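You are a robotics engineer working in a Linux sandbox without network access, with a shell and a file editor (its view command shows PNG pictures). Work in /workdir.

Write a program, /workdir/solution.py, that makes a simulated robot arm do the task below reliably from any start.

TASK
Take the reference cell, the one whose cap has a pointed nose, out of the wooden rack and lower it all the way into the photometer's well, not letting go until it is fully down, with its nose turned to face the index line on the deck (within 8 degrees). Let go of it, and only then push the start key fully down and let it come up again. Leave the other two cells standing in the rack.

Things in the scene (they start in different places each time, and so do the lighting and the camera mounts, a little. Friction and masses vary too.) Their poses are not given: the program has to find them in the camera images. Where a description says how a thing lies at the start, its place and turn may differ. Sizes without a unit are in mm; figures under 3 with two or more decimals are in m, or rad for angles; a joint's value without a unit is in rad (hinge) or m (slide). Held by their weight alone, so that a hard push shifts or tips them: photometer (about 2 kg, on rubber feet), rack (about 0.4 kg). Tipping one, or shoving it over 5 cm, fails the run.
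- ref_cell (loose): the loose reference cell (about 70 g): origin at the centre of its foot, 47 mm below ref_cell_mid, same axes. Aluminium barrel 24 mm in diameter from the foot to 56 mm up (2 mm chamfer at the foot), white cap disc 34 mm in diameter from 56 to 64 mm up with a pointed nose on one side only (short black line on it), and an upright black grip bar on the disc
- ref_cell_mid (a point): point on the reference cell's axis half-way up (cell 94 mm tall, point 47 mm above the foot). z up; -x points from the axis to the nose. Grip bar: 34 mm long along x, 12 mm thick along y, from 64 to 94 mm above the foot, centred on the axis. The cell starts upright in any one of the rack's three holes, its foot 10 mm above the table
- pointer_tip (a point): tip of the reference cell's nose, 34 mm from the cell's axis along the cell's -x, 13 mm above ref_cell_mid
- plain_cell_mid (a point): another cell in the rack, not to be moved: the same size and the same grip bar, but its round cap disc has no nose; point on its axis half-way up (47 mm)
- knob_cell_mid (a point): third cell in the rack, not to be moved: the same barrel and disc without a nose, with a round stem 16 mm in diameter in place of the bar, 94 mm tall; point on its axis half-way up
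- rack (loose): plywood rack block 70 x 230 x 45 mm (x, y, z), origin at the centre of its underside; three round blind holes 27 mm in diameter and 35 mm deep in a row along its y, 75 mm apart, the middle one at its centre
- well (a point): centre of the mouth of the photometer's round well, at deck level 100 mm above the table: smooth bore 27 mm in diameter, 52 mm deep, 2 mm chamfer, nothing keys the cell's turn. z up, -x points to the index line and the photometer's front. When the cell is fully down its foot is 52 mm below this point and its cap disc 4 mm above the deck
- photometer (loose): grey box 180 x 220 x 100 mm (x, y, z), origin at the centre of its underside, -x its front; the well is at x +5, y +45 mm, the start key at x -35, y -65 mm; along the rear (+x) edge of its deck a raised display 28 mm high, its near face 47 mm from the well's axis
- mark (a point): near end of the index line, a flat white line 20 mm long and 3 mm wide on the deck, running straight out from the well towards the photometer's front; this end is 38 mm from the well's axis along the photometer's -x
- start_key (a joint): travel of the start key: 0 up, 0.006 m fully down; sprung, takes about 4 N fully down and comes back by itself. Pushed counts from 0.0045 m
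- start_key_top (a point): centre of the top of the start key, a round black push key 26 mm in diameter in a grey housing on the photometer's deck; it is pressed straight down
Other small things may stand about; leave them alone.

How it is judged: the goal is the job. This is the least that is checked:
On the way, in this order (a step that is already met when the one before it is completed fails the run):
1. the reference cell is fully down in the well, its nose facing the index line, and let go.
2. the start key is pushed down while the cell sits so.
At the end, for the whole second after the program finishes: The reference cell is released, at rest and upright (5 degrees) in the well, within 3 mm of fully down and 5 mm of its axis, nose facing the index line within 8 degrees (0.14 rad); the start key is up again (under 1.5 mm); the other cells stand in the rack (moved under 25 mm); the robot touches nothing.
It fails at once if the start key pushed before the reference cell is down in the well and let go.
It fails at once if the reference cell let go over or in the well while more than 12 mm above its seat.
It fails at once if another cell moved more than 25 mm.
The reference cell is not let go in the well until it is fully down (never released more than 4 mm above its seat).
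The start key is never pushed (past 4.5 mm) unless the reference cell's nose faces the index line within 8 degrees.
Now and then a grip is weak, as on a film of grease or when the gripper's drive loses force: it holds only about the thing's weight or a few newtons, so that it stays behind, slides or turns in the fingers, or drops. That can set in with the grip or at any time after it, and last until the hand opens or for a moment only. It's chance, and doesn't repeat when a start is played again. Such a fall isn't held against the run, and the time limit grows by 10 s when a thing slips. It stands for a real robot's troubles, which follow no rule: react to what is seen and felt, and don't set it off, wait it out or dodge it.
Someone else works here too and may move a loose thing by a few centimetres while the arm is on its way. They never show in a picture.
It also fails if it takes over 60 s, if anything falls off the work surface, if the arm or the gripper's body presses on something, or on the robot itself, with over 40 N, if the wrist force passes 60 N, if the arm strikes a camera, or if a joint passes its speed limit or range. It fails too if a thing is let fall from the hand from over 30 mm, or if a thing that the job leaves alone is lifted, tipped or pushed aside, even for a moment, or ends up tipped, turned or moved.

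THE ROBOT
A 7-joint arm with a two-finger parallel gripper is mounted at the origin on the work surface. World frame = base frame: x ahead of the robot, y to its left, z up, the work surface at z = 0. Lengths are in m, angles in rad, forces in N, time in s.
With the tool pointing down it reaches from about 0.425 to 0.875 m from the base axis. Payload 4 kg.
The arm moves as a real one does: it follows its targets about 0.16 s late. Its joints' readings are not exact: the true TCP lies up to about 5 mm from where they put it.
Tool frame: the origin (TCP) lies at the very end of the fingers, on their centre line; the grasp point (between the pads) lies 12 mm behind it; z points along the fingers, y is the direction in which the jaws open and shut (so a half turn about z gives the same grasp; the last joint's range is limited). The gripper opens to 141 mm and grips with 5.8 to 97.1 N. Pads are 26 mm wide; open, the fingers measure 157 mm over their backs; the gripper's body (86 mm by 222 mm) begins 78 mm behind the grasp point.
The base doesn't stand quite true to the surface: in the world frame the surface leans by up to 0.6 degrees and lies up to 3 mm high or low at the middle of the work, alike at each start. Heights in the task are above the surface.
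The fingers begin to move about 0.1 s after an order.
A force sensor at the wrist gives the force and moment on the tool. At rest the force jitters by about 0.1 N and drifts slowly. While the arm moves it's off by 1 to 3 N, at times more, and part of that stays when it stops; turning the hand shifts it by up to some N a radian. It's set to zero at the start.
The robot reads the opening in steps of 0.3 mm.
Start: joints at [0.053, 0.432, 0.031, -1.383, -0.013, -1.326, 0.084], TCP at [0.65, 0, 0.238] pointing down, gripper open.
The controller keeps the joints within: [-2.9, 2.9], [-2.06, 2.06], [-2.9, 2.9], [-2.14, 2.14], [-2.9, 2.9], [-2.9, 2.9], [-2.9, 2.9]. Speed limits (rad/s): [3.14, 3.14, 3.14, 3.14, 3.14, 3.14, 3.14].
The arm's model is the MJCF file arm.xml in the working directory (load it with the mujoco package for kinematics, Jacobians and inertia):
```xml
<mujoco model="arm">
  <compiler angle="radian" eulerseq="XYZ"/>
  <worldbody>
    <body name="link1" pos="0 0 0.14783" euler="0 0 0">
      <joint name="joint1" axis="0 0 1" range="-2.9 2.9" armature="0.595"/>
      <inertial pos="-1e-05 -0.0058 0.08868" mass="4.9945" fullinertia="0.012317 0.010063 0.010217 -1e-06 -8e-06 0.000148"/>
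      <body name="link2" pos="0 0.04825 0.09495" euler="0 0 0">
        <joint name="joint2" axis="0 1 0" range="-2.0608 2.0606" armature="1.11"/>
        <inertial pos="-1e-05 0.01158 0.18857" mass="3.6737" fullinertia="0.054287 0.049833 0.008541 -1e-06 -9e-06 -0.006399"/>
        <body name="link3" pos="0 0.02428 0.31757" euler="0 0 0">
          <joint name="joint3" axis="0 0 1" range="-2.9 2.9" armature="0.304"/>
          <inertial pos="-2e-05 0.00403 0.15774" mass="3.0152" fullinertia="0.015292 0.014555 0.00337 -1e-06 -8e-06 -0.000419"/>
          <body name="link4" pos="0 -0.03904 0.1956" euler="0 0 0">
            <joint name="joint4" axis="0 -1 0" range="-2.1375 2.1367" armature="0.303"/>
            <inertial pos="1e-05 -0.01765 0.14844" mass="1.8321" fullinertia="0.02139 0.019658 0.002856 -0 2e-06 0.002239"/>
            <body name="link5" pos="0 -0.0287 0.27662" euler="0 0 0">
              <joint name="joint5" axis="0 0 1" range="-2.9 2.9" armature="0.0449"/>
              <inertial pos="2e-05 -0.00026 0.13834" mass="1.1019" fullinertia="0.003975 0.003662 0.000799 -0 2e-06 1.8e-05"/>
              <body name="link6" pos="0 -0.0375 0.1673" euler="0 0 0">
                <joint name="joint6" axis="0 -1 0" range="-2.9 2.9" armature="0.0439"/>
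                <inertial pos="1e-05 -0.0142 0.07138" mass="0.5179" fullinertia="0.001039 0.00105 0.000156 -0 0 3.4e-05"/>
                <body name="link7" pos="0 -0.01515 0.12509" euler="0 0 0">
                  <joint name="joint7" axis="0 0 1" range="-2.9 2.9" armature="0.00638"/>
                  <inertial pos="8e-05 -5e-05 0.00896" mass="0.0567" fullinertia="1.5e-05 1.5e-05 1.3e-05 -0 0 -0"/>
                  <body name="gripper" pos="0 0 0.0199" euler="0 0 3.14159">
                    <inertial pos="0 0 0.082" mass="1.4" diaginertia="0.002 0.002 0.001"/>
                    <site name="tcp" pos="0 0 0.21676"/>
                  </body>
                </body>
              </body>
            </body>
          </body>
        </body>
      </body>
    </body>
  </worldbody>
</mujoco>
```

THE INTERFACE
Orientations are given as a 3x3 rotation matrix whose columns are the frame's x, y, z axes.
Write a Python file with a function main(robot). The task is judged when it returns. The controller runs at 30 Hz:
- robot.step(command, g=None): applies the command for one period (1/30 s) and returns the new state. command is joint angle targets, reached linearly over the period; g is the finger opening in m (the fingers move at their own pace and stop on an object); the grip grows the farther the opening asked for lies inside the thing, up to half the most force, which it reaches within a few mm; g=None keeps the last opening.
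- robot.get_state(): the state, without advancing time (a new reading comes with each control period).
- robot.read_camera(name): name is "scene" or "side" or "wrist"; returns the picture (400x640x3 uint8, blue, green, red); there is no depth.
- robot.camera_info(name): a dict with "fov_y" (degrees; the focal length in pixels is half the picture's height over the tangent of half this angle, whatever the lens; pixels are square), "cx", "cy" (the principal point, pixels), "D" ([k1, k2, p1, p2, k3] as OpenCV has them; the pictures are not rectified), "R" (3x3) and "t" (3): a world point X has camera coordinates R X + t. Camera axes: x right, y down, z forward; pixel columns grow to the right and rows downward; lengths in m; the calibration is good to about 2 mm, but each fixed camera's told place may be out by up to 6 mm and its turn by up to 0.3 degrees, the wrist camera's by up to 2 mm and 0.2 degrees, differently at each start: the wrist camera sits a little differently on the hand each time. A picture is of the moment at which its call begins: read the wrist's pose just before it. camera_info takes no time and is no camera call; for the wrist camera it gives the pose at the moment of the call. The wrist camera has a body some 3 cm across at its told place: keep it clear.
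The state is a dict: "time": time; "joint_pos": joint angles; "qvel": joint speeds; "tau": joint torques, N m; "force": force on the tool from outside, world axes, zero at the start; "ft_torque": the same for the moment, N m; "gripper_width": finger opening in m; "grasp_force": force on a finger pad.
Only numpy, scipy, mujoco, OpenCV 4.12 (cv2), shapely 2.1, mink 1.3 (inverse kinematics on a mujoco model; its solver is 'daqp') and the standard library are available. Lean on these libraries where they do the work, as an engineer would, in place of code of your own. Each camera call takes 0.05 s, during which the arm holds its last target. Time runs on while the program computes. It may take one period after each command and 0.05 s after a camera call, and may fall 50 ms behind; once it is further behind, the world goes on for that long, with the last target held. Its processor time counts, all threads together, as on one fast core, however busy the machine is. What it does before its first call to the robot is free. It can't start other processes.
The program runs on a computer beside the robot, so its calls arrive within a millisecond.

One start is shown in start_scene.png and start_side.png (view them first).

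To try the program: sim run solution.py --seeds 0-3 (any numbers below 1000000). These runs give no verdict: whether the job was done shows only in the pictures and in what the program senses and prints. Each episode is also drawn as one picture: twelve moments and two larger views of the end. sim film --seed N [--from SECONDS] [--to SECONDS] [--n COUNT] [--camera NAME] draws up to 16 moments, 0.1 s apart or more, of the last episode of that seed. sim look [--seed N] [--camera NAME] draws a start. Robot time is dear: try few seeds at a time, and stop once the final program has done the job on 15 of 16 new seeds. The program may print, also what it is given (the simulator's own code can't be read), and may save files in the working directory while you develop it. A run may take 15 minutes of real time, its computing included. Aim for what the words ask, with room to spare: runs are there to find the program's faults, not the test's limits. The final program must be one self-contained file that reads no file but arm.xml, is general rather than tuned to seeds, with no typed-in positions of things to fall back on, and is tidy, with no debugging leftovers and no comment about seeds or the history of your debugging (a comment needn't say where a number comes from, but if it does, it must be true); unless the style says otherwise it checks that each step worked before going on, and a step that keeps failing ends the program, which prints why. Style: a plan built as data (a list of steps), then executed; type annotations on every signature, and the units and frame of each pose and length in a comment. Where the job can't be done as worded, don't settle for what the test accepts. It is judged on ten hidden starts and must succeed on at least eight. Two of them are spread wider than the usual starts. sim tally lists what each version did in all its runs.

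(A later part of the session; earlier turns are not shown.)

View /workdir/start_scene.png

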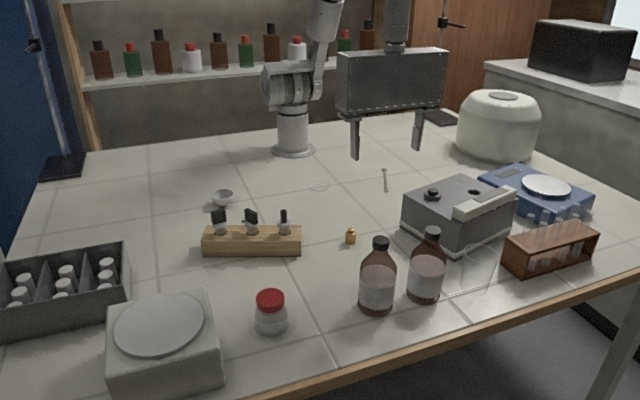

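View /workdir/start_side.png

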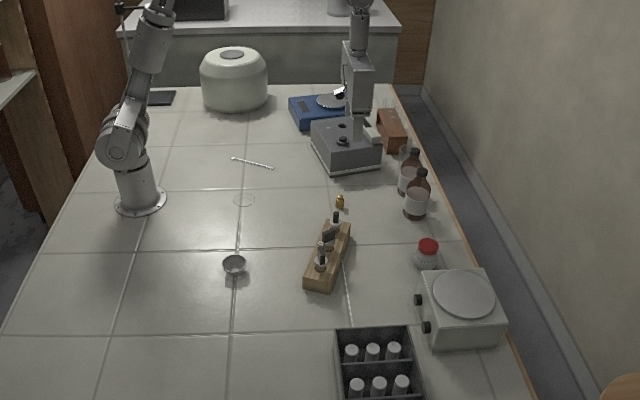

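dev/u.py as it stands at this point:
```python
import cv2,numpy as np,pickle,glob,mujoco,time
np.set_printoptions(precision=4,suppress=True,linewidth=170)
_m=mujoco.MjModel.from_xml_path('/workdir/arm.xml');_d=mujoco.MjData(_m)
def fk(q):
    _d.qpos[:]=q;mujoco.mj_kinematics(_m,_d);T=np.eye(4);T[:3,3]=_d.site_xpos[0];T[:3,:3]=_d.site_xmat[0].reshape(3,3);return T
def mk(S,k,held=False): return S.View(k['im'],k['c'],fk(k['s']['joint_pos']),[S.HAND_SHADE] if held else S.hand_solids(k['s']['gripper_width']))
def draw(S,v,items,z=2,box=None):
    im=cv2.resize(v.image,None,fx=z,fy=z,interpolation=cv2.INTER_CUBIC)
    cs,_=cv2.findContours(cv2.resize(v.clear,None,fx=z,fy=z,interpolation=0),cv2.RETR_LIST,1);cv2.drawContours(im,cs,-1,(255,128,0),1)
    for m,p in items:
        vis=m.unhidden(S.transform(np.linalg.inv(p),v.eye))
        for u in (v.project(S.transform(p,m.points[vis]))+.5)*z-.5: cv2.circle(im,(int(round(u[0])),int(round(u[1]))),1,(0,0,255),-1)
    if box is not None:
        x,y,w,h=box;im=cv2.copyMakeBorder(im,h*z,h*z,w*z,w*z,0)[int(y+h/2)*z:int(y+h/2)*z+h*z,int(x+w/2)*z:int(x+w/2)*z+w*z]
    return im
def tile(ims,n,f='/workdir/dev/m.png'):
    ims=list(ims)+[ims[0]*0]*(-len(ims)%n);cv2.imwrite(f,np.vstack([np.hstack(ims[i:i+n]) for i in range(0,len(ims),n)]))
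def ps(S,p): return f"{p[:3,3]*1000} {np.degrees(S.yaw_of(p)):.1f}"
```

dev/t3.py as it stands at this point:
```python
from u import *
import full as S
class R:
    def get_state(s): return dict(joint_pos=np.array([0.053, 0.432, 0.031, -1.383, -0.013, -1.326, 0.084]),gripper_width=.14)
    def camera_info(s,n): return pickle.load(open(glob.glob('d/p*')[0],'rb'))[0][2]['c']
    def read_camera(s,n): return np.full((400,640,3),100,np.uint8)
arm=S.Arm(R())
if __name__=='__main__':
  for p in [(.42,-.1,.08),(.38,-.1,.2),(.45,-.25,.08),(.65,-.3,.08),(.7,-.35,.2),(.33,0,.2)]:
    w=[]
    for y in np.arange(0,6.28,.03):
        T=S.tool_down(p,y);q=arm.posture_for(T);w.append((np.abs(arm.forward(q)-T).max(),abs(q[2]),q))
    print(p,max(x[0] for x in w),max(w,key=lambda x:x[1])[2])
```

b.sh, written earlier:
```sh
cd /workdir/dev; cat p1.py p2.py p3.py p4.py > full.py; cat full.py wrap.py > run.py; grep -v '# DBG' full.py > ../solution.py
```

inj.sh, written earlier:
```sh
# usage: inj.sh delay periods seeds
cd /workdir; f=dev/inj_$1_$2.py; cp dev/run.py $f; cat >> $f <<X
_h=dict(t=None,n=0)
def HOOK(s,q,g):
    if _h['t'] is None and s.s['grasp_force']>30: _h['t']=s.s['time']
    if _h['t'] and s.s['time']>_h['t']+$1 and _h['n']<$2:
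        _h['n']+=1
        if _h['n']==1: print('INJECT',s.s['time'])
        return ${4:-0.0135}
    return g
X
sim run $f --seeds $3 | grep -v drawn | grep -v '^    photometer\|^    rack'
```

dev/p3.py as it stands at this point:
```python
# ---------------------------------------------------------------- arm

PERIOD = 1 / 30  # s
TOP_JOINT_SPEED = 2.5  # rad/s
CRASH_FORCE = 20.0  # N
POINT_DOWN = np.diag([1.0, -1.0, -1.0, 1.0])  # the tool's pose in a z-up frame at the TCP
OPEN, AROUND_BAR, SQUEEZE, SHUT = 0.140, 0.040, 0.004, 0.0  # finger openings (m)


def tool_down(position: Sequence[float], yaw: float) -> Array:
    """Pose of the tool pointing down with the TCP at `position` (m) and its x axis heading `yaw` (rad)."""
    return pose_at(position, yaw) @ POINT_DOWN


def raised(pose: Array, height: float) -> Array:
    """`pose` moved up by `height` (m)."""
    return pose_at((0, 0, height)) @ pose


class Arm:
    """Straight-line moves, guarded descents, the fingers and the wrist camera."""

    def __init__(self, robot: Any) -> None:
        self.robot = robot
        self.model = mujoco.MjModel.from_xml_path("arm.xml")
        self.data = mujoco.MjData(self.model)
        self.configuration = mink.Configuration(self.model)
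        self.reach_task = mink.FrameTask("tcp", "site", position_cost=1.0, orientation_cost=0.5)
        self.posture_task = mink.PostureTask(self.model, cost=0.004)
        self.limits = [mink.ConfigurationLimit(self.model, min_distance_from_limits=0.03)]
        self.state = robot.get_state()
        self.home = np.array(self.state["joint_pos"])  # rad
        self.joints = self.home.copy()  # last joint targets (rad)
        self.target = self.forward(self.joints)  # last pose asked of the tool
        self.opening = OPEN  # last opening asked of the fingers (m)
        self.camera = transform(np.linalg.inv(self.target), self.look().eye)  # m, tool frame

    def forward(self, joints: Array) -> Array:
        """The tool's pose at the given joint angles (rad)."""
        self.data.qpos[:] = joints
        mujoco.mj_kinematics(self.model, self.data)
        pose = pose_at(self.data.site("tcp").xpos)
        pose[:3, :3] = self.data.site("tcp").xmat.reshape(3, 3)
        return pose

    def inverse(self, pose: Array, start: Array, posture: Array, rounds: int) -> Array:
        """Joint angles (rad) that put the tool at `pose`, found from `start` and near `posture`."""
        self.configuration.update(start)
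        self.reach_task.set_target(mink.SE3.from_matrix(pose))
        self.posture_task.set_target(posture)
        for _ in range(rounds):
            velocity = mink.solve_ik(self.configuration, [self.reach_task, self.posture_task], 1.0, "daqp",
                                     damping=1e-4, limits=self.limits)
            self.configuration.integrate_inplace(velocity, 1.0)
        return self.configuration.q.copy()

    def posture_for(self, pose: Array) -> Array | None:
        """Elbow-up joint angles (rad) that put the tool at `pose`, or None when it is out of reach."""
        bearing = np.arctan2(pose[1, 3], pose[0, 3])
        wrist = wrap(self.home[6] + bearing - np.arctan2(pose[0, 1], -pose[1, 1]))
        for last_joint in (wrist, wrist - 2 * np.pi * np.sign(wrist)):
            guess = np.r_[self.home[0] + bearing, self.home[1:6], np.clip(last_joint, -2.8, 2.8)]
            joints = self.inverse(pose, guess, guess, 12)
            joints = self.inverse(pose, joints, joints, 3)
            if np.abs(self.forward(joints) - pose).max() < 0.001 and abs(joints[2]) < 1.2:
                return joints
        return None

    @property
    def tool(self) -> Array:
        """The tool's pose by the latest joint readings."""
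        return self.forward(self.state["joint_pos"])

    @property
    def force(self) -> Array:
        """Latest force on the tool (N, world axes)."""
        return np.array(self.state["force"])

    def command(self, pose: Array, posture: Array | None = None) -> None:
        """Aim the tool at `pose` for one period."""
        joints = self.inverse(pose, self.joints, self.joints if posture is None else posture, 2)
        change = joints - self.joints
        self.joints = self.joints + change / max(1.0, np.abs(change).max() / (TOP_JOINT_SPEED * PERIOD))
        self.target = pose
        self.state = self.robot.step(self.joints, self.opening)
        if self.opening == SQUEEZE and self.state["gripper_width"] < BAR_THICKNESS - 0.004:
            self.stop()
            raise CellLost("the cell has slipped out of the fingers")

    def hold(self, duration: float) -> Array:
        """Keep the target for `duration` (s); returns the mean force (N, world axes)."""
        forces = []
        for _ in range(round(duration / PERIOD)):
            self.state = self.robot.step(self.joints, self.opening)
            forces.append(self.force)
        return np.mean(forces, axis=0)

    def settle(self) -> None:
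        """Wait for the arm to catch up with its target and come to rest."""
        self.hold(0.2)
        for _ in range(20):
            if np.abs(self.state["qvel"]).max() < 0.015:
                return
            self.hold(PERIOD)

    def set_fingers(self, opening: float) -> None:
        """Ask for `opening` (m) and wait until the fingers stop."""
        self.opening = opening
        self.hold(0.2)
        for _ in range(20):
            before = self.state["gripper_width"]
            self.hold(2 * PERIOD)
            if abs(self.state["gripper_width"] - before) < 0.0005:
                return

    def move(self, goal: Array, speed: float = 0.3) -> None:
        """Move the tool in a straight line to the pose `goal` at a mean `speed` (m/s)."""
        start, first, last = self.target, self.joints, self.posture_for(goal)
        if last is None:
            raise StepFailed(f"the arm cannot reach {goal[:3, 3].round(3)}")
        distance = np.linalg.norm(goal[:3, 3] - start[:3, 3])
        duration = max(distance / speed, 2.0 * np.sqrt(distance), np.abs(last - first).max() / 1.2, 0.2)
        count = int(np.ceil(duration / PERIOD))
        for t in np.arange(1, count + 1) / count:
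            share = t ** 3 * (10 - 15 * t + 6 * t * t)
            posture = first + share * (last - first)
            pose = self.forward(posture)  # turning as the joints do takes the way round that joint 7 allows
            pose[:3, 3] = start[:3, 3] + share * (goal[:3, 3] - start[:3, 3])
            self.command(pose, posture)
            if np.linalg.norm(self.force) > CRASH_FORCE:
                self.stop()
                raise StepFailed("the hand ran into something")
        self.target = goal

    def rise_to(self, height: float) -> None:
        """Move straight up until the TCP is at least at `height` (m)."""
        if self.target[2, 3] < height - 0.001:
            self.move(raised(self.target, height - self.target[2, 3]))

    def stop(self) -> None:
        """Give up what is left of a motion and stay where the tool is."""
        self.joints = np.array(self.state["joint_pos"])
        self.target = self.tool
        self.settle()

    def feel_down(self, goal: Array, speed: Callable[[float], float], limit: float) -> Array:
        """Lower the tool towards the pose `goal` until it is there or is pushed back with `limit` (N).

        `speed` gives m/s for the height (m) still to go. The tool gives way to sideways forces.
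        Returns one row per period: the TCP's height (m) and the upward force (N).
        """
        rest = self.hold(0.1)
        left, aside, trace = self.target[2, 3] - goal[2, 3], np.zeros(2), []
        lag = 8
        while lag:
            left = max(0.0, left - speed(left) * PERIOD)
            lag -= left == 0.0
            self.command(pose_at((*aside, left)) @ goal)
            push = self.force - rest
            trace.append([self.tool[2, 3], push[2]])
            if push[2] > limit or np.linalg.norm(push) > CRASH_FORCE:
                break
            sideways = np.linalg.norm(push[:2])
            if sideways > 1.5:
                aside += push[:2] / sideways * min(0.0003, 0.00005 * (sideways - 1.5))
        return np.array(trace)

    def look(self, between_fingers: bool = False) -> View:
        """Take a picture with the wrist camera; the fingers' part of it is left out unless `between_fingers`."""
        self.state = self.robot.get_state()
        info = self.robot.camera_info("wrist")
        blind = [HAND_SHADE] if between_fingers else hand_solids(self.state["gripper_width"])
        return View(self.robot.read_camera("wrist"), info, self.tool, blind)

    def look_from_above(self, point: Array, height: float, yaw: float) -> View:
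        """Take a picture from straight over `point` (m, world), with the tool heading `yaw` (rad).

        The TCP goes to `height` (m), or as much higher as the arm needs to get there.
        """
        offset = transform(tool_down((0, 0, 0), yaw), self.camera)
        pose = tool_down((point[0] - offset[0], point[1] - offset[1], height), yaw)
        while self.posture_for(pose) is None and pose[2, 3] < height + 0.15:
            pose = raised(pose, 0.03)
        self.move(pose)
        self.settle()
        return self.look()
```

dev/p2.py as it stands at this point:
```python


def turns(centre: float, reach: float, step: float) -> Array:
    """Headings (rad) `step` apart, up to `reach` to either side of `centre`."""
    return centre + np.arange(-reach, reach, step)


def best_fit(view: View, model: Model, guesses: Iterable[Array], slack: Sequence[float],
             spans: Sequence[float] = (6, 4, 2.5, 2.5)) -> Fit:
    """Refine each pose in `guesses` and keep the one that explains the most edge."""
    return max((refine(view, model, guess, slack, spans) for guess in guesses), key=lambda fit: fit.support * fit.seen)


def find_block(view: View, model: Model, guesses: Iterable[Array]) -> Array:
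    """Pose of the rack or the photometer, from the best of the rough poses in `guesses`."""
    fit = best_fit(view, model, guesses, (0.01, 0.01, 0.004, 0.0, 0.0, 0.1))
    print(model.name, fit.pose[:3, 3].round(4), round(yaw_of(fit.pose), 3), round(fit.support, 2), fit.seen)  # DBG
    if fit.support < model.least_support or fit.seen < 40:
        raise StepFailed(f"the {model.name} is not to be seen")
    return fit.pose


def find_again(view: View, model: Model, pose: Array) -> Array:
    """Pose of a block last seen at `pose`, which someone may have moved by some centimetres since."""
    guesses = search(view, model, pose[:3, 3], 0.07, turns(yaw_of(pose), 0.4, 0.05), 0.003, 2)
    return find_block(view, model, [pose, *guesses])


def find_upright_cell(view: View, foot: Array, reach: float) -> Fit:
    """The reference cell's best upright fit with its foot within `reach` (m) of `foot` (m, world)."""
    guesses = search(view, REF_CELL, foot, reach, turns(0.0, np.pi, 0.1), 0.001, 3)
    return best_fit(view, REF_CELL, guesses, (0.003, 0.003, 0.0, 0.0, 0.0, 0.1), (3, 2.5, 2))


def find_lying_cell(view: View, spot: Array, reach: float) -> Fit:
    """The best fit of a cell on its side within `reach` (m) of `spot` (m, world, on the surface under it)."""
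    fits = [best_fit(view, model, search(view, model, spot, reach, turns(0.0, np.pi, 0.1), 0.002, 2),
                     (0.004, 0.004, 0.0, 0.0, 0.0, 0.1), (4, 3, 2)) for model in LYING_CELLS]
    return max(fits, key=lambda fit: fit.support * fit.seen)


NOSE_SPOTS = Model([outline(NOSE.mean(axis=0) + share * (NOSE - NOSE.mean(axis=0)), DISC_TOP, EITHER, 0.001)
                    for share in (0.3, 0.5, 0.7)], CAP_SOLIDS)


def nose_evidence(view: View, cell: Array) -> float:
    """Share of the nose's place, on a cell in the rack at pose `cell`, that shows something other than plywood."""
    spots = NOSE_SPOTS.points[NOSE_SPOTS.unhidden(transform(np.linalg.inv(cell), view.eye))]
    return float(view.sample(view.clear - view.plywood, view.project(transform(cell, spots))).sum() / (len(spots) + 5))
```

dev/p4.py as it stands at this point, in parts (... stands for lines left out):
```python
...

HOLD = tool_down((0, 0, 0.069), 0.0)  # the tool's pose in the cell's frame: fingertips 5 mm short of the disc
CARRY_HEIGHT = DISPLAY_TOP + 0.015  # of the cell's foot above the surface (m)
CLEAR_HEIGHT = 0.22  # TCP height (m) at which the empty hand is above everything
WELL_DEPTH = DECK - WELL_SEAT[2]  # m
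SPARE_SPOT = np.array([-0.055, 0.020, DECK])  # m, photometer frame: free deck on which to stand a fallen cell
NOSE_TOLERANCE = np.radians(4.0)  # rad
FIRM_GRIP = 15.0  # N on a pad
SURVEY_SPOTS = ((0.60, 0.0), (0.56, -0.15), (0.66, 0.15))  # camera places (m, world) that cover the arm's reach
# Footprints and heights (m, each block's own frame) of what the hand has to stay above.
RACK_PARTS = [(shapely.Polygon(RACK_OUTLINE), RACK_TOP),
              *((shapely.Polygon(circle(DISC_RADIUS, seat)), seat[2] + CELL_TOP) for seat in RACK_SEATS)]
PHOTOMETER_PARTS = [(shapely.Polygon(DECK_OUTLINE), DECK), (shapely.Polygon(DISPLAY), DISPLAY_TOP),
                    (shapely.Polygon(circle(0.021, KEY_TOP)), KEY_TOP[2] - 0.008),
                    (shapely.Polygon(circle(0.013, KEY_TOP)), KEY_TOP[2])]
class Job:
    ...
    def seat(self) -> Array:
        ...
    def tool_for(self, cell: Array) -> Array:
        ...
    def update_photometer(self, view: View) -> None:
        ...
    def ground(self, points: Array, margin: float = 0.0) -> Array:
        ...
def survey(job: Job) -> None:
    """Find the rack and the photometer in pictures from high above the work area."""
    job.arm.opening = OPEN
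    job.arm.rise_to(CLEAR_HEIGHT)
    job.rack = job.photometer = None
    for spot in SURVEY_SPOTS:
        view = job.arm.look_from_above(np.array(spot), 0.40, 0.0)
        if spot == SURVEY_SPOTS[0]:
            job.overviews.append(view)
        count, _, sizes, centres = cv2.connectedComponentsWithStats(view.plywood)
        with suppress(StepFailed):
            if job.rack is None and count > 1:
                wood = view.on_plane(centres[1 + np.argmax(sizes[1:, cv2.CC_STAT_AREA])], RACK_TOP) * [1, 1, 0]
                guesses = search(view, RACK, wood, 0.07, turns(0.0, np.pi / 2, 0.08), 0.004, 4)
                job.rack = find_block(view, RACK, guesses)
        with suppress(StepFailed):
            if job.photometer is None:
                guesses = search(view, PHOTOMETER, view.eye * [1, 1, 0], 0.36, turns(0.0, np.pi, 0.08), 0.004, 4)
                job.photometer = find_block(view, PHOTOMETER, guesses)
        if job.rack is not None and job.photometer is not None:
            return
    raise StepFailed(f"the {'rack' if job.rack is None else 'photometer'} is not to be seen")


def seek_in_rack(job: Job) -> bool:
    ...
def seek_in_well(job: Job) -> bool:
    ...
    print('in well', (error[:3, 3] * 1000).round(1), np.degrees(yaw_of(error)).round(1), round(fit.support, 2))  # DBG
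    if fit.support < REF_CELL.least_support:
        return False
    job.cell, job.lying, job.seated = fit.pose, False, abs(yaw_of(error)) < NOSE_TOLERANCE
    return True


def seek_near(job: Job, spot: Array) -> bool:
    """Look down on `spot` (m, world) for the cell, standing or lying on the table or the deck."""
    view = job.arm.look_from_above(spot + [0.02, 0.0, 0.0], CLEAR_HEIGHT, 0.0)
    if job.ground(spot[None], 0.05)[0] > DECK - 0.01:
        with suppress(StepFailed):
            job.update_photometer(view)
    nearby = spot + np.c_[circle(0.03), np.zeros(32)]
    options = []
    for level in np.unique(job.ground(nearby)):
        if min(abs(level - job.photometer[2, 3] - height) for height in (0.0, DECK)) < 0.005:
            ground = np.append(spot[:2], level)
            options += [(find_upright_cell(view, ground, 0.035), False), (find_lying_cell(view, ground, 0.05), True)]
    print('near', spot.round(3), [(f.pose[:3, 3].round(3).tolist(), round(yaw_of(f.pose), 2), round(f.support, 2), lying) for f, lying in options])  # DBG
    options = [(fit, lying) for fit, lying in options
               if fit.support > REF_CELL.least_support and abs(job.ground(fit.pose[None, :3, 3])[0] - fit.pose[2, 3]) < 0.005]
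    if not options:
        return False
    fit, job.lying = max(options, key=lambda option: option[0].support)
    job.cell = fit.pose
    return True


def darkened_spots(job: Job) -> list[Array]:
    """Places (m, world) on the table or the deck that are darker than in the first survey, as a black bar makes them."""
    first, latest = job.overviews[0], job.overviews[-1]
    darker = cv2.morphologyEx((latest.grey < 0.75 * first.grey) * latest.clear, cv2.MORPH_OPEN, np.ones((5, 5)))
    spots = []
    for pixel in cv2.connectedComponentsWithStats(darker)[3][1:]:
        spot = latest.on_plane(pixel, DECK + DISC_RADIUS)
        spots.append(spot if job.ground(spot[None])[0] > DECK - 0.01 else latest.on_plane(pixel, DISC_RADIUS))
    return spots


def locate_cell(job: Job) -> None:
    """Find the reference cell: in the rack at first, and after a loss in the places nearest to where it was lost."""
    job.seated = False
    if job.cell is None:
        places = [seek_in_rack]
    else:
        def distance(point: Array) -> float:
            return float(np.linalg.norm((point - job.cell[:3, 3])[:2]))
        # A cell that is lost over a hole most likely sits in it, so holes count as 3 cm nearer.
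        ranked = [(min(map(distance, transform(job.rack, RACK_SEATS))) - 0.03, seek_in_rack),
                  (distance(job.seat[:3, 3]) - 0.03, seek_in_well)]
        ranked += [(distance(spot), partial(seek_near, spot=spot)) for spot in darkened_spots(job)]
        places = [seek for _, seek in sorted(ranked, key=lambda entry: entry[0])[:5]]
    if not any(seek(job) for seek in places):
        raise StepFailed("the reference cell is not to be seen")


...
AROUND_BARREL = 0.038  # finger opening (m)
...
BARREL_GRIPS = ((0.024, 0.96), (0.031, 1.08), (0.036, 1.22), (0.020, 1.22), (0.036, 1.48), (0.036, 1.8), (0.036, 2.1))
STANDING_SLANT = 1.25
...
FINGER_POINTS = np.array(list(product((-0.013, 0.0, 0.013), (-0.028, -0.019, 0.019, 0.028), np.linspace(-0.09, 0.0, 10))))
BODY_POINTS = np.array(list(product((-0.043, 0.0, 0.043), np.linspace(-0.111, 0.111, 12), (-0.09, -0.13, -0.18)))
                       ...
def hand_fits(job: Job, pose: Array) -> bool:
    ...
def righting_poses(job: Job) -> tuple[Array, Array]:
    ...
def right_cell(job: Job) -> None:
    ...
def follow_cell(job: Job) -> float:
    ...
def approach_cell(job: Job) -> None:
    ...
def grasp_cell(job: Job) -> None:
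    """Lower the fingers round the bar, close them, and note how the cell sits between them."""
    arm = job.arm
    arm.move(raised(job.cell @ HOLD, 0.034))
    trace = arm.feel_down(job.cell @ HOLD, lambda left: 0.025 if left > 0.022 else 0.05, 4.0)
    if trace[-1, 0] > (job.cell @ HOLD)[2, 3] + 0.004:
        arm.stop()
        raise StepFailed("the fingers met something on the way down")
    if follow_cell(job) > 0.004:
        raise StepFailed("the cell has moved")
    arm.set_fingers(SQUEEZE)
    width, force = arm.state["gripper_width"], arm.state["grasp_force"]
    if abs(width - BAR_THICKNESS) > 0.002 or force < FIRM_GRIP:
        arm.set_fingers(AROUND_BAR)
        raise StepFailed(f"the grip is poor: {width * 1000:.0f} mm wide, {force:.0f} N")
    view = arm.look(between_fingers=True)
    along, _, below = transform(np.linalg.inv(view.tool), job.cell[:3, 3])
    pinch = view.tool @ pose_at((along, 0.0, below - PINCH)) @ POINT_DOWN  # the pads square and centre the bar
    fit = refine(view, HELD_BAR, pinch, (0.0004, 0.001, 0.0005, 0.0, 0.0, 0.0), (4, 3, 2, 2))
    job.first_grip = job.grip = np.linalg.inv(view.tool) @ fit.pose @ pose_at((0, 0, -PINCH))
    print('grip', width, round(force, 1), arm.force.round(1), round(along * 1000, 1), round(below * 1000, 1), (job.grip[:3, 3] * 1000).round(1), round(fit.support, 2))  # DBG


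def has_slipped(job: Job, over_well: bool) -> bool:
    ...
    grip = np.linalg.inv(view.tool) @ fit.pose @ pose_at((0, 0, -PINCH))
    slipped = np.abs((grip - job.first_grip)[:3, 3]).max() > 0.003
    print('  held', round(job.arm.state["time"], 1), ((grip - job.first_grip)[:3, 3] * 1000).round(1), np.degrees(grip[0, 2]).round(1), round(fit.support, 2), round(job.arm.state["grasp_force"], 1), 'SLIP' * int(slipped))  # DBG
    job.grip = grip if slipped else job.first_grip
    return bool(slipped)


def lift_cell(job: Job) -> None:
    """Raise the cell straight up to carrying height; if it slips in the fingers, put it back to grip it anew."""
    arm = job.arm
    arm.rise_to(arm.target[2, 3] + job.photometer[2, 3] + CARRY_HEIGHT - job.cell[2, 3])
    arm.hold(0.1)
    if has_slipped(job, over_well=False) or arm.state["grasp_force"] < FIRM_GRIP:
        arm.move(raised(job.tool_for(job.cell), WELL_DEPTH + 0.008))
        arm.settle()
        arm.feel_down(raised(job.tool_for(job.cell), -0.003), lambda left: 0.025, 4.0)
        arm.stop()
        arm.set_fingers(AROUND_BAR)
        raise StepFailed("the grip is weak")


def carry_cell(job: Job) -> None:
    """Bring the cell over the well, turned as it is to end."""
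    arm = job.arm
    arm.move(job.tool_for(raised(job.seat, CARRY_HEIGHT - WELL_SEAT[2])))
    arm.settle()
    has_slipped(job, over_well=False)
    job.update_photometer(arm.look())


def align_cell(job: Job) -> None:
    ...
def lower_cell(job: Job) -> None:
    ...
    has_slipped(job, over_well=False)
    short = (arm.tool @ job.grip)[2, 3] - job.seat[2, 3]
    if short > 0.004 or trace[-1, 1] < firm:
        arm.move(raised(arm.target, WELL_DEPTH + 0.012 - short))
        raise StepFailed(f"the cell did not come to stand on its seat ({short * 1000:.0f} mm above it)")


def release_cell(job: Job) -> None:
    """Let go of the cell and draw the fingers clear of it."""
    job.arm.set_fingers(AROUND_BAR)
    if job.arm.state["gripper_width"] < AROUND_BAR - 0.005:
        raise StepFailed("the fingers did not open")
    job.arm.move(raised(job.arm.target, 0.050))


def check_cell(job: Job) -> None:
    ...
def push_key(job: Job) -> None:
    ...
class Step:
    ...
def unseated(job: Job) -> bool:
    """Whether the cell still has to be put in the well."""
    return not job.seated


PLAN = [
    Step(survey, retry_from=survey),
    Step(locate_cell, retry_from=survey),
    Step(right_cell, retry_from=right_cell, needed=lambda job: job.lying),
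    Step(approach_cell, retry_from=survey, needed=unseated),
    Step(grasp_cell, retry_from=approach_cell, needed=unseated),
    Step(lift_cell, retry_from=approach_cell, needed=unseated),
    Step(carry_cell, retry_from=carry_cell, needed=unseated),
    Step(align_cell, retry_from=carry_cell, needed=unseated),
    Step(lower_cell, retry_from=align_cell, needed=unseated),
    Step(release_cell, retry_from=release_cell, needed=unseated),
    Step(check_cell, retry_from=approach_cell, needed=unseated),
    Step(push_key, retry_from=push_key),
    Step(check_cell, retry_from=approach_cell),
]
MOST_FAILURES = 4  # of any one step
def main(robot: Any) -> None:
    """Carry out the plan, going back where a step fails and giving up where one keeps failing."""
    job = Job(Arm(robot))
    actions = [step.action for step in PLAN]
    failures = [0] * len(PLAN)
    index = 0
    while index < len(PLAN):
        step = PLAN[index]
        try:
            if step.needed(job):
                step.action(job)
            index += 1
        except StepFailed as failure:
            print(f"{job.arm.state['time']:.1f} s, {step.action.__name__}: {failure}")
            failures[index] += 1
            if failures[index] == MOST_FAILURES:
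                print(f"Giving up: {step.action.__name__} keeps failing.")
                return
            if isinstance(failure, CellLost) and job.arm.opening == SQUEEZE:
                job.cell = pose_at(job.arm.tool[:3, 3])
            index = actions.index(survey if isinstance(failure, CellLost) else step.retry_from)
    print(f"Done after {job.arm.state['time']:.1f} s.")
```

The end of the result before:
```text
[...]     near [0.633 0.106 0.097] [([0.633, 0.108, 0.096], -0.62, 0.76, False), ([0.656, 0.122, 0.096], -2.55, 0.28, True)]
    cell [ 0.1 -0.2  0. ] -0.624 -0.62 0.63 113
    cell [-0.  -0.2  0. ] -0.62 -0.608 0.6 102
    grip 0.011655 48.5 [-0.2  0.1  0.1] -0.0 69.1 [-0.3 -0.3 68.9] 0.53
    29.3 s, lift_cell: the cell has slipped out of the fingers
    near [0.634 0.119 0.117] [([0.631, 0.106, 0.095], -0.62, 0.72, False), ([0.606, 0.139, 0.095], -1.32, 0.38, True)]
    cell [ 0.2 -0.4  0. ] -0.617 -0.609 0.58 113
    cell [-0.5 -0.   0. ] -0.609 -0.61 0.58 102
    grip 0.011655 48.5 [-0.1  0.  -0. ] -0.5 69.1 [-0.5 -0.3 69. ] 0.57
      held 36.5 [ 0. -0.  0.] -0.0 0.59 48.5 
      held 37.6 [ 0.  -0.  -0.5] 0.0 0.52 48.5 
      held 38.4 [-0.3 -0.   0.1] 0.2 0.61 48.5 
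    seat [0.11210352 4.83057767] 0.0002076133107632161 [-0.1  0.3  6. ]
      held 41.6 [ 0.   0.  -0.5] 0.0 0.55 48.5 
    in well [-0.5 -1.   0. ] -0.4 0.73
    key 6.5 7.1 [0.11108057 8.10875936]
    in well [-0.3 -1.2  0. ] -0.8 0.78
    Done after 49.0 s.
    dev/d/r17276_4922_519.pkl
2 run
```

```bash
cd /workdir/dev; python - <<'E'
from u import *
pics,log=pickle.load(open('d/r17276_4922_519.pkl','rb'))
for q,g,s in log:
    if 27.6<s['time']<29.2: print(round(s['time'],2),g,s['gripper_width'],round(s['grasp_force'],1),s['force'],fk(s['joint_pos'])[2,3].round(4))
pics,log=pickle.load(open('d/r17284_4921_239.pkl','rb'))
ims=[np.hstack([cv2.resize(pics[i]['im'][180:313,305:411],(320,400),interpolation=2) for i in (5,6)])]+[pics[i]['im'] for i in (1,7,8,10,12)]
tile(ims,3)
E
```

View /workdir/dev/m.png

```text
27.63 0.04 0.03996 0.0 [0.0468 0.1929 0.1149] 0.1719
27.67 0.04 0.03996 0.0 [0.1316 0.2716 0.582 ] 0.1702
27.7 0.04 0.03996 0.0 [ 0.1543 -0.008  -0.1711] 0.1686
27.73 0.04 0.03996 0.0 [-0.5645 -0.313  -0.1884] 0.1673
27.77 0.04 0.03996 0.0 [-0.4735  0.4593 -0.2007] 0.1663
27.8 0.04 0.03996 0.0 [-0.526   0.4414 -0.4255] 0.1657
27.83 0.04 0.03996 0.0 [-0.3567  0.2439 -0.3572] 0.1653
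27.87 0.04 0.03996 0.0 [-0.3191  0.2005 -0.3721] 0.1651
27.95 0.004 0.03996 0.0 [-0.2039  0.321   0.056 ] 0.1649
27.98 0.004 0.03996 0.0 [-0.4218  0.1297  0.2175] 0.1649
28.02 0.004 0.03996 0.0 [-0.2238  0.1836  0.0475] 0.1649
28.05 0.004 0.038295 0.0 [ 0.0406 -0.1883  0.2684] 0.1649
28.08 0.004 0.035298 0.0 [0.0752 0.1958 0.1172] 0.1649
28.12 0.004 0.031302 0.0 [-0.09    0.0665  0.1412] 0.1648
28.15 0.004 0.026973 0.0 [-0.3666  0.0823 -0.0801] 0.1648
28.18 0.004 0.022311 0.0 [-0.2232  0.1917 -0.1262] 0.1648
28.22 0.004 0.017649 0.0 [0.1214 0.247  0.1105] 0.1648
28.25 0.004 0.012987 0.2 [-0.1558  0.0822 -0.131 ] 0.1648
28.28 0.004 0.011655 48.5 [-0.0983  0.0779  0.3984] 0.1647
28.32 0.004 0.011655 48.5 [-0.3509  0.0311  0.1299] 0.1647
28.35 0.004 0.011655 48.5 [-0.0296  0.1308  0.1808] 0.1647
28.38 0.004 0.011655 48.5 [-0.2175  0.088   0.1196] 0.1648
28.47 0.004 0.011988 36.4 [-0.0725  0.2785  0.3211] 0.1648
28.5 0.004 0.011988 11.5 [ 0.0606 -0.049   0.1386] 0.1648
28.53 0.004 0.011988 4.2 [-0.1122  0.0266  0.3367] 0.1647
28.57 0.004 0.011988 3.1 [-0.3583 -0.0104  0.0443] 0.1647
28.6 0.004 0.011988 2.9 [-0.0173  0.1817  0.2853] 0.1647
28.63 0.004 0.011988 2.8 [ 0.7296  0.3846 -0.6427] 0.1648
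28.67 0.004 0.011988 2.8 [-0.2714  0.5884 -2.3228] 0.1656
28.7 0.004 0.011988 2.8 [-0.6585  0.0803 -2.4646] 0.1678
28.73 0.004 0.011988 2.8 [-0.5379  0.9387 -2.4432] 0.1718
28.77 0.004 0.011988 2.8 [-0.4466  0.7974 -0.8948] 0.177
28.8 0.004 0.011988 2.8 [-0.4649 -0.3407  0.0913] 0.1828
28.83 0.004 0.011655 2.6 [ 0.0899 -0.0276  0.5217] 0.1884
28.87 0.004 0.007992 0.0 [-0.1242 -0.0019  1.6188] 0.1936
28.9 0.004 0.005994 0.0 [-0.1274  0.6973  1.7722] 0.1978
28.93 0.004 0.004995 0.0 [-0.2548  0.7695  3.2979] 0.2007
28.97 0.004 0.004329 0.0 [0.1126 0.3037 2.849 ] 0.2012
29.0 0.004 0.004329 0.0 [-0.4992  0.0096 -1.9885] 0.2001
29.03 0.004 0.003996 0.0 [-0.126  -0.0488 -0.2852] 0.1999
29.07 0.004 0.003996 0.0 [-0.3212  0.0601  1.429 ] 0.2
29.1 0.004 0.003996 0.0 [-0.132   0.4167 -0.1067] 0.1993
29.13 0.004 0.003996 0.0 [-0.2748  0.3116 -0.4712] 0.1986
29.17 0.004 0.003996 0.0 [-0.0546 -0.0422 -0.0636] 0.198
```

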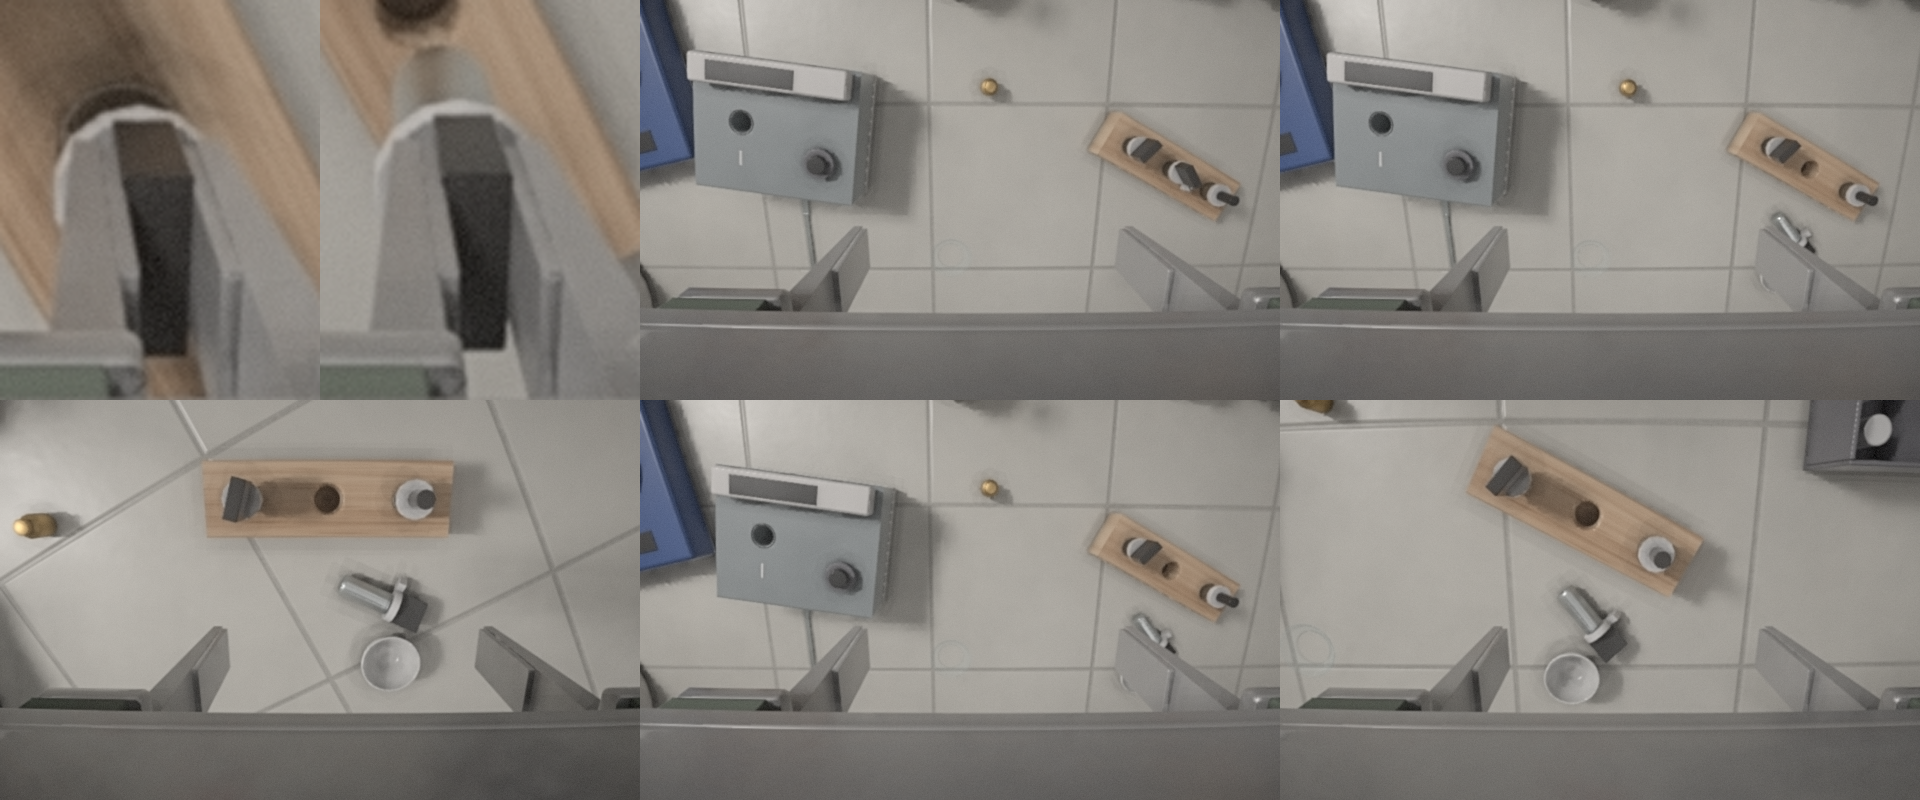

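```bash
cd /workdir/dev; python - <<'E'
def rep(s,a,b):
    assert a in s,a
    return s.replace(a,b)
s=open('p3.py').read()
s=rep(s,'''speed: float = 0.3) -> None:
        """Move the tool in a straight line to the pose `goal` at a mean `speed` (m/s)."""''','''speed: float = 0.3, until: Callable[[], bool] | None = None) -> None:
        """Move the tool in a straight line to the pose `goal` at a mean `speed` (m/s), or stop once `until` holds."""''')
s=rep(s,'''something")
        self.target = goal''','''something")
            if until is not None and until():
                self.stop()
                return
        self.target = goal''')
s=rep(s,'''    def command(''','''    @property
    def holding(self) -> bool:
        """Whether the fingers are squeezing something."""
        return self.opening == SQUEEZE and self.state["gripper_width"] > BAR_THICKNESS - 0.004

    def grip_is_weak(self) -> bool:
        """Whether the pads press much more lightly than they were asked to."""
        return self.state["grasp_force"] < FIRM_GRIP

    def command(''')
s=rep(s,'''self.opening == SQUEEZE and self.state["gripper_width"] < BAR_THICKNESS - 0.004:''','''self.opening == SQUEEZE and not self.holding:''')
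s=rep(s,"CRASH_FORCE = 20.0  # N\n","CRASH_FORCE = 20.0  # N at the wrist\nFIRM_GRIP = 15.0  # N on a pad\n")
s=rep(s,'''        lag = 8
''','''        lag = 8  # periods for the arm to catch up at the end
''')
open('p3.py','w').write(s)
s=open('p2.py').read()
s=rep(s,"fit.seen < 40","fit.seen < 80")
open('p2.py','w').write(s)
s=open('p4.py').read()
s=rep(s,"FIRM_GRIP = 15.0  # N on a pad\n","")
s=rep(s,"((0.60, 0.0), (0.56, -0.15), (0.66, 0.15))","((0.61, 0.0), (0.72, 0.0), (0.52, 0.0))")
s=rep(s,"np.array(spot), 0.40, 0.0","np.array(spot), 0.44, 0.0")
s=rep(s,'''    job.arm.opening = OPEN
    job.arm.rise_to(CLEAR_HEIGHT)
''','''    job.arm.opening = AROUND_BAR
    job.arm.rise_to(CLEAR_HEIGHT)
    job.arm.opening = OPEN
''')
a=s.index("def seek_near");b=s.index("def locate_cell")
s=s[:a]+'''def seek_near(job: Job, spot: Array) -> bool:
    """Look down on `spot` (m, world) for the cell, standing or lying on the table or the deck."""
    for _ in range(2):
        view = job.arm.look_from_above(spot + [0.02, 0.0, 0.0], CLEAR_HEIGHT, 0.0)
        with suppress(StepFailed):
            job.update_photometer(view)
        options = []
        for level in np.unique(job.ground(spot + prism(circle(0.03), 0.0, 0.0))):
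            if min(abs(level - job.photometer[2, 3] - height) for height in (0.0, DECK)) < 0.005:
                ground = np.append(spot[:2], level)
                options += [(find_upright_cell(view, ground, 0.035), False), (find_lying_cell(view, ground, 0.05), True)]
        print('near', spot.round(3), [(f.pose[:3, 3].round(3).tolist(), round(yaw_of(f.pose), 2), round(f.support, 2), lying) for f, lying in options])  # DBG
        options = [(fit, lying) for fit, lying in options
                   if fit.support > 0.35 and abs(job.ground(fit.pose[None, :3, 3])[0] - fit.pose[2, 3]) < 0.005]
        if not options:
            return False
        fit, lying = max(options, key=lambda option: option[0].support)
        if fit.support > 0.6 or np.linalg.norm((fit.pose[:3, 3] - spot)[:2]) < 0.015:
            break
        spot = fit.pose[:3, 3]  # a doubtful fit off to the side: look again from straight above it
    if fit.support < REF_CELL.least_support:
        return False
    job.cell, job.lying = fit.pose, lying
    return True


def darkened_spots(job: Job) -> list[Array]:
    """Places (m, world) on the table or the deck that are darker than in the first survey, as a fallen cell makes them."""
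    first, latest = job.overviews[0], job.overviews[-1]
    darker = (latest.grey < 0.75 * first.grey) * latest.clear * first.clear
    for operation, size in ((cv2.MORPH_OPEN, 2), (cv2.MORPH_CLOSE, 7), (cv2.MORPH_OPEN, 5)):
        darker = cv2.morphologyEx(darker, operation, np.ones((size, size)))
    spots = []
    for pixel, level in product(cv2.connectedComponentsWithStats(darker)[3][1:], (0.0, DECK)):
        spot = latest.on_plane(pixel, level + DISC_RADIUS)
        if abs(job.ground(spot[None])[0] - level) < 0.01:
            spots.append(spot)
    return spots


'''+s[b:]
s=rep(s,"or force < FIRM_GRIP:","or arm.grip_is_weak():")
a=s.index("def lift_cell");b=s.index("def carry_cell")
s=s[:a]+'''def lift_cell(job: Job) -> None:
    """Raise the cell straight up to carrying height; if the grip gives on the way, put it back to grip it anew."""
    arm = job.arm
    rest = arm.target
    arm.move(raised(rest, job.photometer[2, 3] + CARRY_HEIGHT - job.cell[2, 3]), until=arm.grip_is_weak)
    weak = arm.grip_is_weak() or arm.target[2, 3] < job.tool_for(job.cell)[2, 3] + 0.002
    arm.settle()
    if has_slipped(job, over_well=False) or weak:
        rest = pose_at((0, 0, job.tool_for(job.cell)[2, 3] - rest[2, 3])) @ rest
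        arm.move(raised(rest, np.clip(arm.target[2, 3] - rest[2, 3], 0.0, 0.045)), speed=0.1)
        arm.feel_down(raised(rest, -0.003), lambda left: 0.025, 4.0)
        arm.stop()
        arm.set_fingers(AROUND_BAR)
        raise StepFailed("the grip is weak")


'''+s[b:]
s=rep(s,'''    arm.move(raised(rest, job.photometer[2, 3] + CARRY_HEIGHT - job.cell[2, 3]), until=arm.grip_is_weak)
    weak = arm.grip_is_weak() or arm.target[2, 3] < job.tool_for(job.cell)[2, 3] + 0.002
    arm.settle()
    if has_slipped(job, over_well=False) or weak:
        rest = pose_at((0, 0, job.tool_for(job.cell)[2, 3] - rest[2, 3])) @ rest
''','''    top = raised(rest, job.photometer[2, 3] + CARRY_HEIGHT - job.cell[2, 3])
    arm.move(top, until=arm.grip_is_weak)
    arm.settle()
    if has_slipped(job, over_well=False) or arm.grip_is_weak() or arm.target[2, 3] < top[2, 3] - 0.002:
        rest = raised(rest, job.tool_for(job.cell)[2, 3] - rest[2, 3])
''')
s=rep(s,'''            if failures[index] == MOST_FAILURES:
                print(f"Giving up: {step.action.__name__} keeps failing.")
                return
''','''            if failures[index] == MOST_FAILURES:
                print(f"Giving up: {step.action.__name__} keeps failing.")
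                return
''')
s=rep(s,'''else step.retry_from)
''','''else step.retry_from)
            if job.arm.holding and index <= actions.index(grasp_cell):
                print("Giving up: going back would mean dropping the cell.")
                return
''')
open('p4.py','w').write(s)
E
sh b.sh
cat > t5.py <<'E'
# false acceptance of follow_cell when the rack was moved
from t3 import *
import io,contextlib
class A: pass
res=[]
for f in sorted(glob.glob('d/r170*')):
    pics,log=pickle.load(open(f,'rb'))
    v=mk(S,pics[4]);cell=v.tool@np.linalg.inv(S.HOLD);cell=S.pose_at(cell[:3,3],S.yaw_of(cell))
    for i in (3,4):
        v=mk(S,pics[i]);r=[]
        for d in (.012,.02,.03):
            for a in np.arange(0,6.28,.785):
                c=S.pose_at((d*np.cos(a),d*np.sin(a),0))@cell
                g=S.search(v,S.REF_CELL,c[:3,3],.006,S.turns(S.yaw_of(c),.2,.05),.001,1)
                x=S.best_fit(v,S.REF_CELL,[c,*g],(.003,.003,0,0,0,.1),(4,3,2,2))
                if np.linalg.norm((x.pose-cell)[:3,3])>.003: r.append(round(x.support,2))
        print(i,sorted(r)[-4:],end=' ')
    print()
E
python t5.py
cd ..; cp dev/run.py dev/tilt.py; cat >> dev/tilt.py <<'E'
HOLD = nudged(pose_at((0,0,PINCH)), np.r_[0,0,0,0,0.11,0]) @ tool_down((0,0,0.070-PINCH),0.0)
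E
cp dev/run.py dev/turn.py; cat >> dev/turn.py <<'E'
_n=[0];_rel=release_cell
def _turned(job):
    if _n[0]==0:
        _n[0]=1;a=job.arm;a.move(raised(a.target,.002));T=a.target.copy();T[:3,:3]=tool_down((0,0,0),np.arctan2(T[1,3],T[0,3])+3.1)[:3,:3];a.move(raised(T,.0));a.settle()
    _rel(job)
_turned.__name__='release_cell'
PLAN[9]=Step(_turned,_turned,unseated)
E
F='drawn\|^    photometer\|^    rack'
(sim run dev/tilt.py --seeds 16 | grep -v "$F" > dev/o1.txt) & (sim run dev/turn.py --seeds 17 | grep -v "$F" > dev/o2.txt) & sh dev/inj.sh 0.6 2 18 > dev/o3.txt & sh dev/inj.sh 2.0 2 19 > dev/o4.txt; wait; cat dev/o[1-4].txt
```

```text
3 [0.25, 0.25, 0.3, 0.32] 4 [0.26, 0.29, 0.31, 0.33] 
3 [0.24, 0.27, 0.38, 0.48] 4 [0.25, 0.28, 0.3, 0.36] 
3 [0.31, 0.36, 0.37, 0.38] 4 [0.24, 0.25, 0.27, 0.39] 
3 [0.2, 0.21, 0.22, 0.39] 4 [0.28, 0.3, 0.3, 0.31] 
3 [0.24, 0.25, 0.34, 0.46] 4 [0.27, 0.29, 0.35, 0.41] 
3 [0.24, 0.25, 0.28, 0.4] 4 [0.26, 0.3, 0.37, 0.38] 
3 [0.19, 0.21, 0.27, 0.35] 4 [0.23, 0.27, 0.29, 0.35] 
3 [0.23, 0.25, 0.27, 0.45] 4 [0.26, 0.27, 0.28, 0.42] 
seed 16: ran (26.17 s, 0.65 s of it while the program computed)
  peaks (forces smoothed over 0.04 s; joint_speed as a share of its limit): {'wrist_N': 14.13, 'joint_speed': 0.56}; upsets: ['photometer was moved 20 mm at 9.3 s']
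  printed:
    [0.92 0.01 0.   0.   0.   0.  ] [0.76, 0.68, 0.35]
    cell [ 0.1 -0.2  0. ] 0.84 0.835 0.64 104
    cell [0.1 0.1 0. ] 0.835 0.831 0.62 102
    grip 0.011655 48.5 [0.1 0.1 0.4] 9.0 69.6 [ 9.7 -0.1 69.9] 0.29
      held 7.8 [-0. -0. -0.] -0.0 0.0 48.5 
      held 10.3 [ 0.  0. -0.] -0.0 0.0 48.5 
      held 11.4 [-1.3  0.  -0.3] 0.9 0.22 48.5 
    seat [0.13480142 4.59202301] 0.018179351118602763 [4.8 2.1 1. ]
      held 13.8 [-0.  -0.   6.9] -0.0 0.49 48.5 SLIP
    14.4 s, lower_cell: the cell did not come to stand on its seat (11 mm above it)
      held 14.8 [-2.8 -0.   6.7] 2.0 0.33 48.5 SLIP
    seat [0.13937072 4.95494615] 0.01684148777515495 [ 0.5 -0.   4.3]
      held 17.3 [-3.6 -0.  29.2] 2.0 0.42 48.5 SLIP
    in well [-0.5 -0.2  0. ] -0.2 0.84
    key 6.2 7.5 [0.11252026 8.31175571]
    in well [-0.8 -0.1  0. ] -0.3 0.8
    Done after 24.7 s.
    dev/d/r17434_9877_927.pkl
1 run
seed 17: ran (42.82 s, 0.4 s of it while the program computed)
  peaks (forces smoothed over 0.04 s; joint_speed as a share of its limit): {'wrist_N': 13.34, 'joint_speed': 0.73}
  printed:
    [0.08 0.57 0.94 0.   0.   0.  ] [0.58, 0.32, 0.65]
    cell [-0.2  0.7  0. ] 0.373 0.403 0.6 109
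    cell [-0.5 -0.2  0. ] 0.403 0.417 0.6 102
    grip 0.011655 48.5 [-0.1  0.1  1. ] -0.6 69.1 [-0.5  0.  69.2] 0.6
      held 7.6 [ 0. -0. -0.] 0.0 0.61 48.5 
      held 9.1 [-0.   0.   0.1] 0.0 0.6 48.5 
      held 9.9 [0.5 0.  0.1] -0.4 0.66 48.5 
    seat [0.11401183 5.25247565] 0.0002559516471311238 [-0.   0.4  6.9]
      held 13.2 [ 0.  -0.   0.1] -0.0 0.59 48.5 
    in well [ 1.9 -0.8  0. ] -163.2 0.87
    20.3 s, check_cell: the nose does not face the index line
    cell [-4.5 -0.6  0. ] -2.929 -2.938 0.68 113
    cell [-0.2 -0.   0. ] -2.938 -2.947 0.69 109
    cell [ 0.1 -0.2  0. ] -2.947 -2.948 0.55 102
    grip 0.011655 48.5 [-0.5 -0.5  1.2] -0.0 69.1 [-0.3  0.3 68.8] 0.6
      held 26.9 [ 0.  -0.  -0.3] -0.0 0.6 48.5 
      held 30.0 [-0.   0.  -0.2] 0.0 0.61 48.5 
      held 30.8 [ 1.   0.  -0.8] -0.7 0.67 48.5 
    seat [0.11352398 5.96755529] -0.0001295731539850617 [-0.2  0.4  7.5]
      held 34.0 [-0.   0.  -0.8] 0.0 0.6 48.5 
    in well [ 0.5 -0.4  0. ] -0.3 0.79
    key 6.6 7.6 [0.1116728  7.21250951]
    in well [ 0.5 -0.5  0. ] -0.3 0.83
    Done after 41.4 s.
    dev/d/r17447_9880_107.pkl
1 run
seed 18: ran (49.26 s, 1.26 s of it while the program computed)
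  peaks (forces smoothed over 0.04 s; joint_speed as a share of its limit): {'wrist_N': 14.64, 'joint_speed': 0.7}; upsets: ['photometer was moved 35 mm at 22.7 s']
  printed:
    [0.91 0.06 0.   0.16 0.   0.  ] [0.76, 0.34, 0.53]
    cell [-0.6 -1.2  0. ] 0.972 0.976 0.75 109
    cell [-0.  -0.2  0. ] 0.976 0.971 0.78 102
    grip 0.011655 48.4 [ 0.1 -0.6  0.2] -0.2 69.0 [ 0.2  0.  69.1] 0.42
    INJECT 7.3
      held 8.1 [ 0.  -0.   2.8] -0.0 0.08 0.0 
    8.4 s, lift_cell: the cell has slipped out of the fingers
    [0.09 0.   0.   0.  ] [0.18, 0.33, 0.54]
    near [ 0.578 -0.248  0.017] [([0.577, -0.266, -0.002], -3.09, 0.23, False), ([0.545, -0.269, -0.002], -3.01, 0.69, True)]
    near [0.492 0.277 0.102] [([0.483, 0.265, -0.004], 2.03, 0.35, False), ([0.478, 0.25, -0.004], -1.09, 0.42, True), ([0.488, 0.273, 0.099], 2.06, 0.6, False), ([0.474, 0.278, 0.099], 1.28, 0.27, True)]
    cell [0.8 0.5 0. ] 2.062 2.063 0.69 109
    cell [-0.1  0.6  0. ] 2.063 2.05 0.46 102
    grip 0.011655 48.5 [ 0.5 -0.5  0.3] 0.5 69.0 [-0.1 -0.5 68.8] 0.53
      held 34.2 [-0.  -0.  -0.5] -0.0 0.53 48.5 
      held 36.4 [-0.   0.  -0.4] -0.0 0.55 48.5 
      held 37.2 [ 0.9  0.  -0.6] -0.7 0.56 48.5 
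    seat [0.11537712 4.94978242] 0.0007578236068601918 [0.1 0.3 4.4]
      held 40.4 [-0.   0.  -0.4] -0.0 0.56 48.5 
    in well [ 0.5 -1.3  0. ] -1.2 0.73
    key 5.9 7.6 [0.11288627 8.2728451 ]
    in well [ 0.5 -1.   0. ] -0.4 0.84
    Done after 47.8 s.
    dev/d/r17455_9882_254.pkl
1 run
seed 19: ran (43.58 s, 0.97 s of it while the program computed)
  peaks (forces smoothed over 0.04 s; joint_speed as a share of its limit): {'wrist_N': 15.79, 'joint_speed': 0.7}
  printed:
    [0.   0.14 0.94 0.   0.   0.  ] [0.59, 0.29, 0.67]
    cell [-0.1 -0.3  0. ] -0.224 -0.203 0.61 109
    cell [-0.1 -0.1  0. ] -0.203 -0.192 0.55 102
    grip 0.011655 48.5 [-0.2  0.   0.2] -0.2 69.1 [-0.3 -0.5 69.2] 0.71
      held 7.6 [0.  0.  0.6] -0.0 0.67 48.5 
    INJECT 8.4167
    9.4 s, carry_cell: the cell has slipped out of the fingers
    near [0.576 0.198 0.117] [([0.577, 0.19, 0.096], 1.45, 0.13, False), ([0.57, 0.208, 0.096], 1.31, 0.73, True)]
    near [0.516 0.249 0.096] [([0.516, 0.25, 0.097], -0.06, 0.68, False), ([0.484, 0.298, 0.097], 1.31, 0.2, True)]
    cell [ 0.6 -0.   0. ] -0.063 -0.056 0.6 113
    cell [-0.4 -0.1  0. ] -0.056 -0.051 0.53 102
    grip 0.011655 48.5 [-0.2 -0.4 -0.2] -0.4 69.0 [-0.5 -0.4 69. ] 0.72
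      held 29.8 [ 0.  0. -0.] -0.0 0.72 48.5 
      held 30.8 [-0.  0. -0.] -0.0 0.71 48.5 
      held 31.6 [ 0.2  0.  -0.1] -0.2 0.74 48.5 
    seat [0.11316246 6.10865286] 0.00011103507207859548 [-0.9  0.1  7.7]
      held 34.9 [ 0.   0.  -0.4] 0.0 0.69 48.5 
    in well [-0. -0.  0.] 0.0 0.82
    key 6.2 6.4 [0.11271088 8.72953503]
    in well [0.1 0.  0. ] -0.7 0.76
    Done after 42.2 s.
    dev/d/r17450_9885_897.pkl
1 run
```

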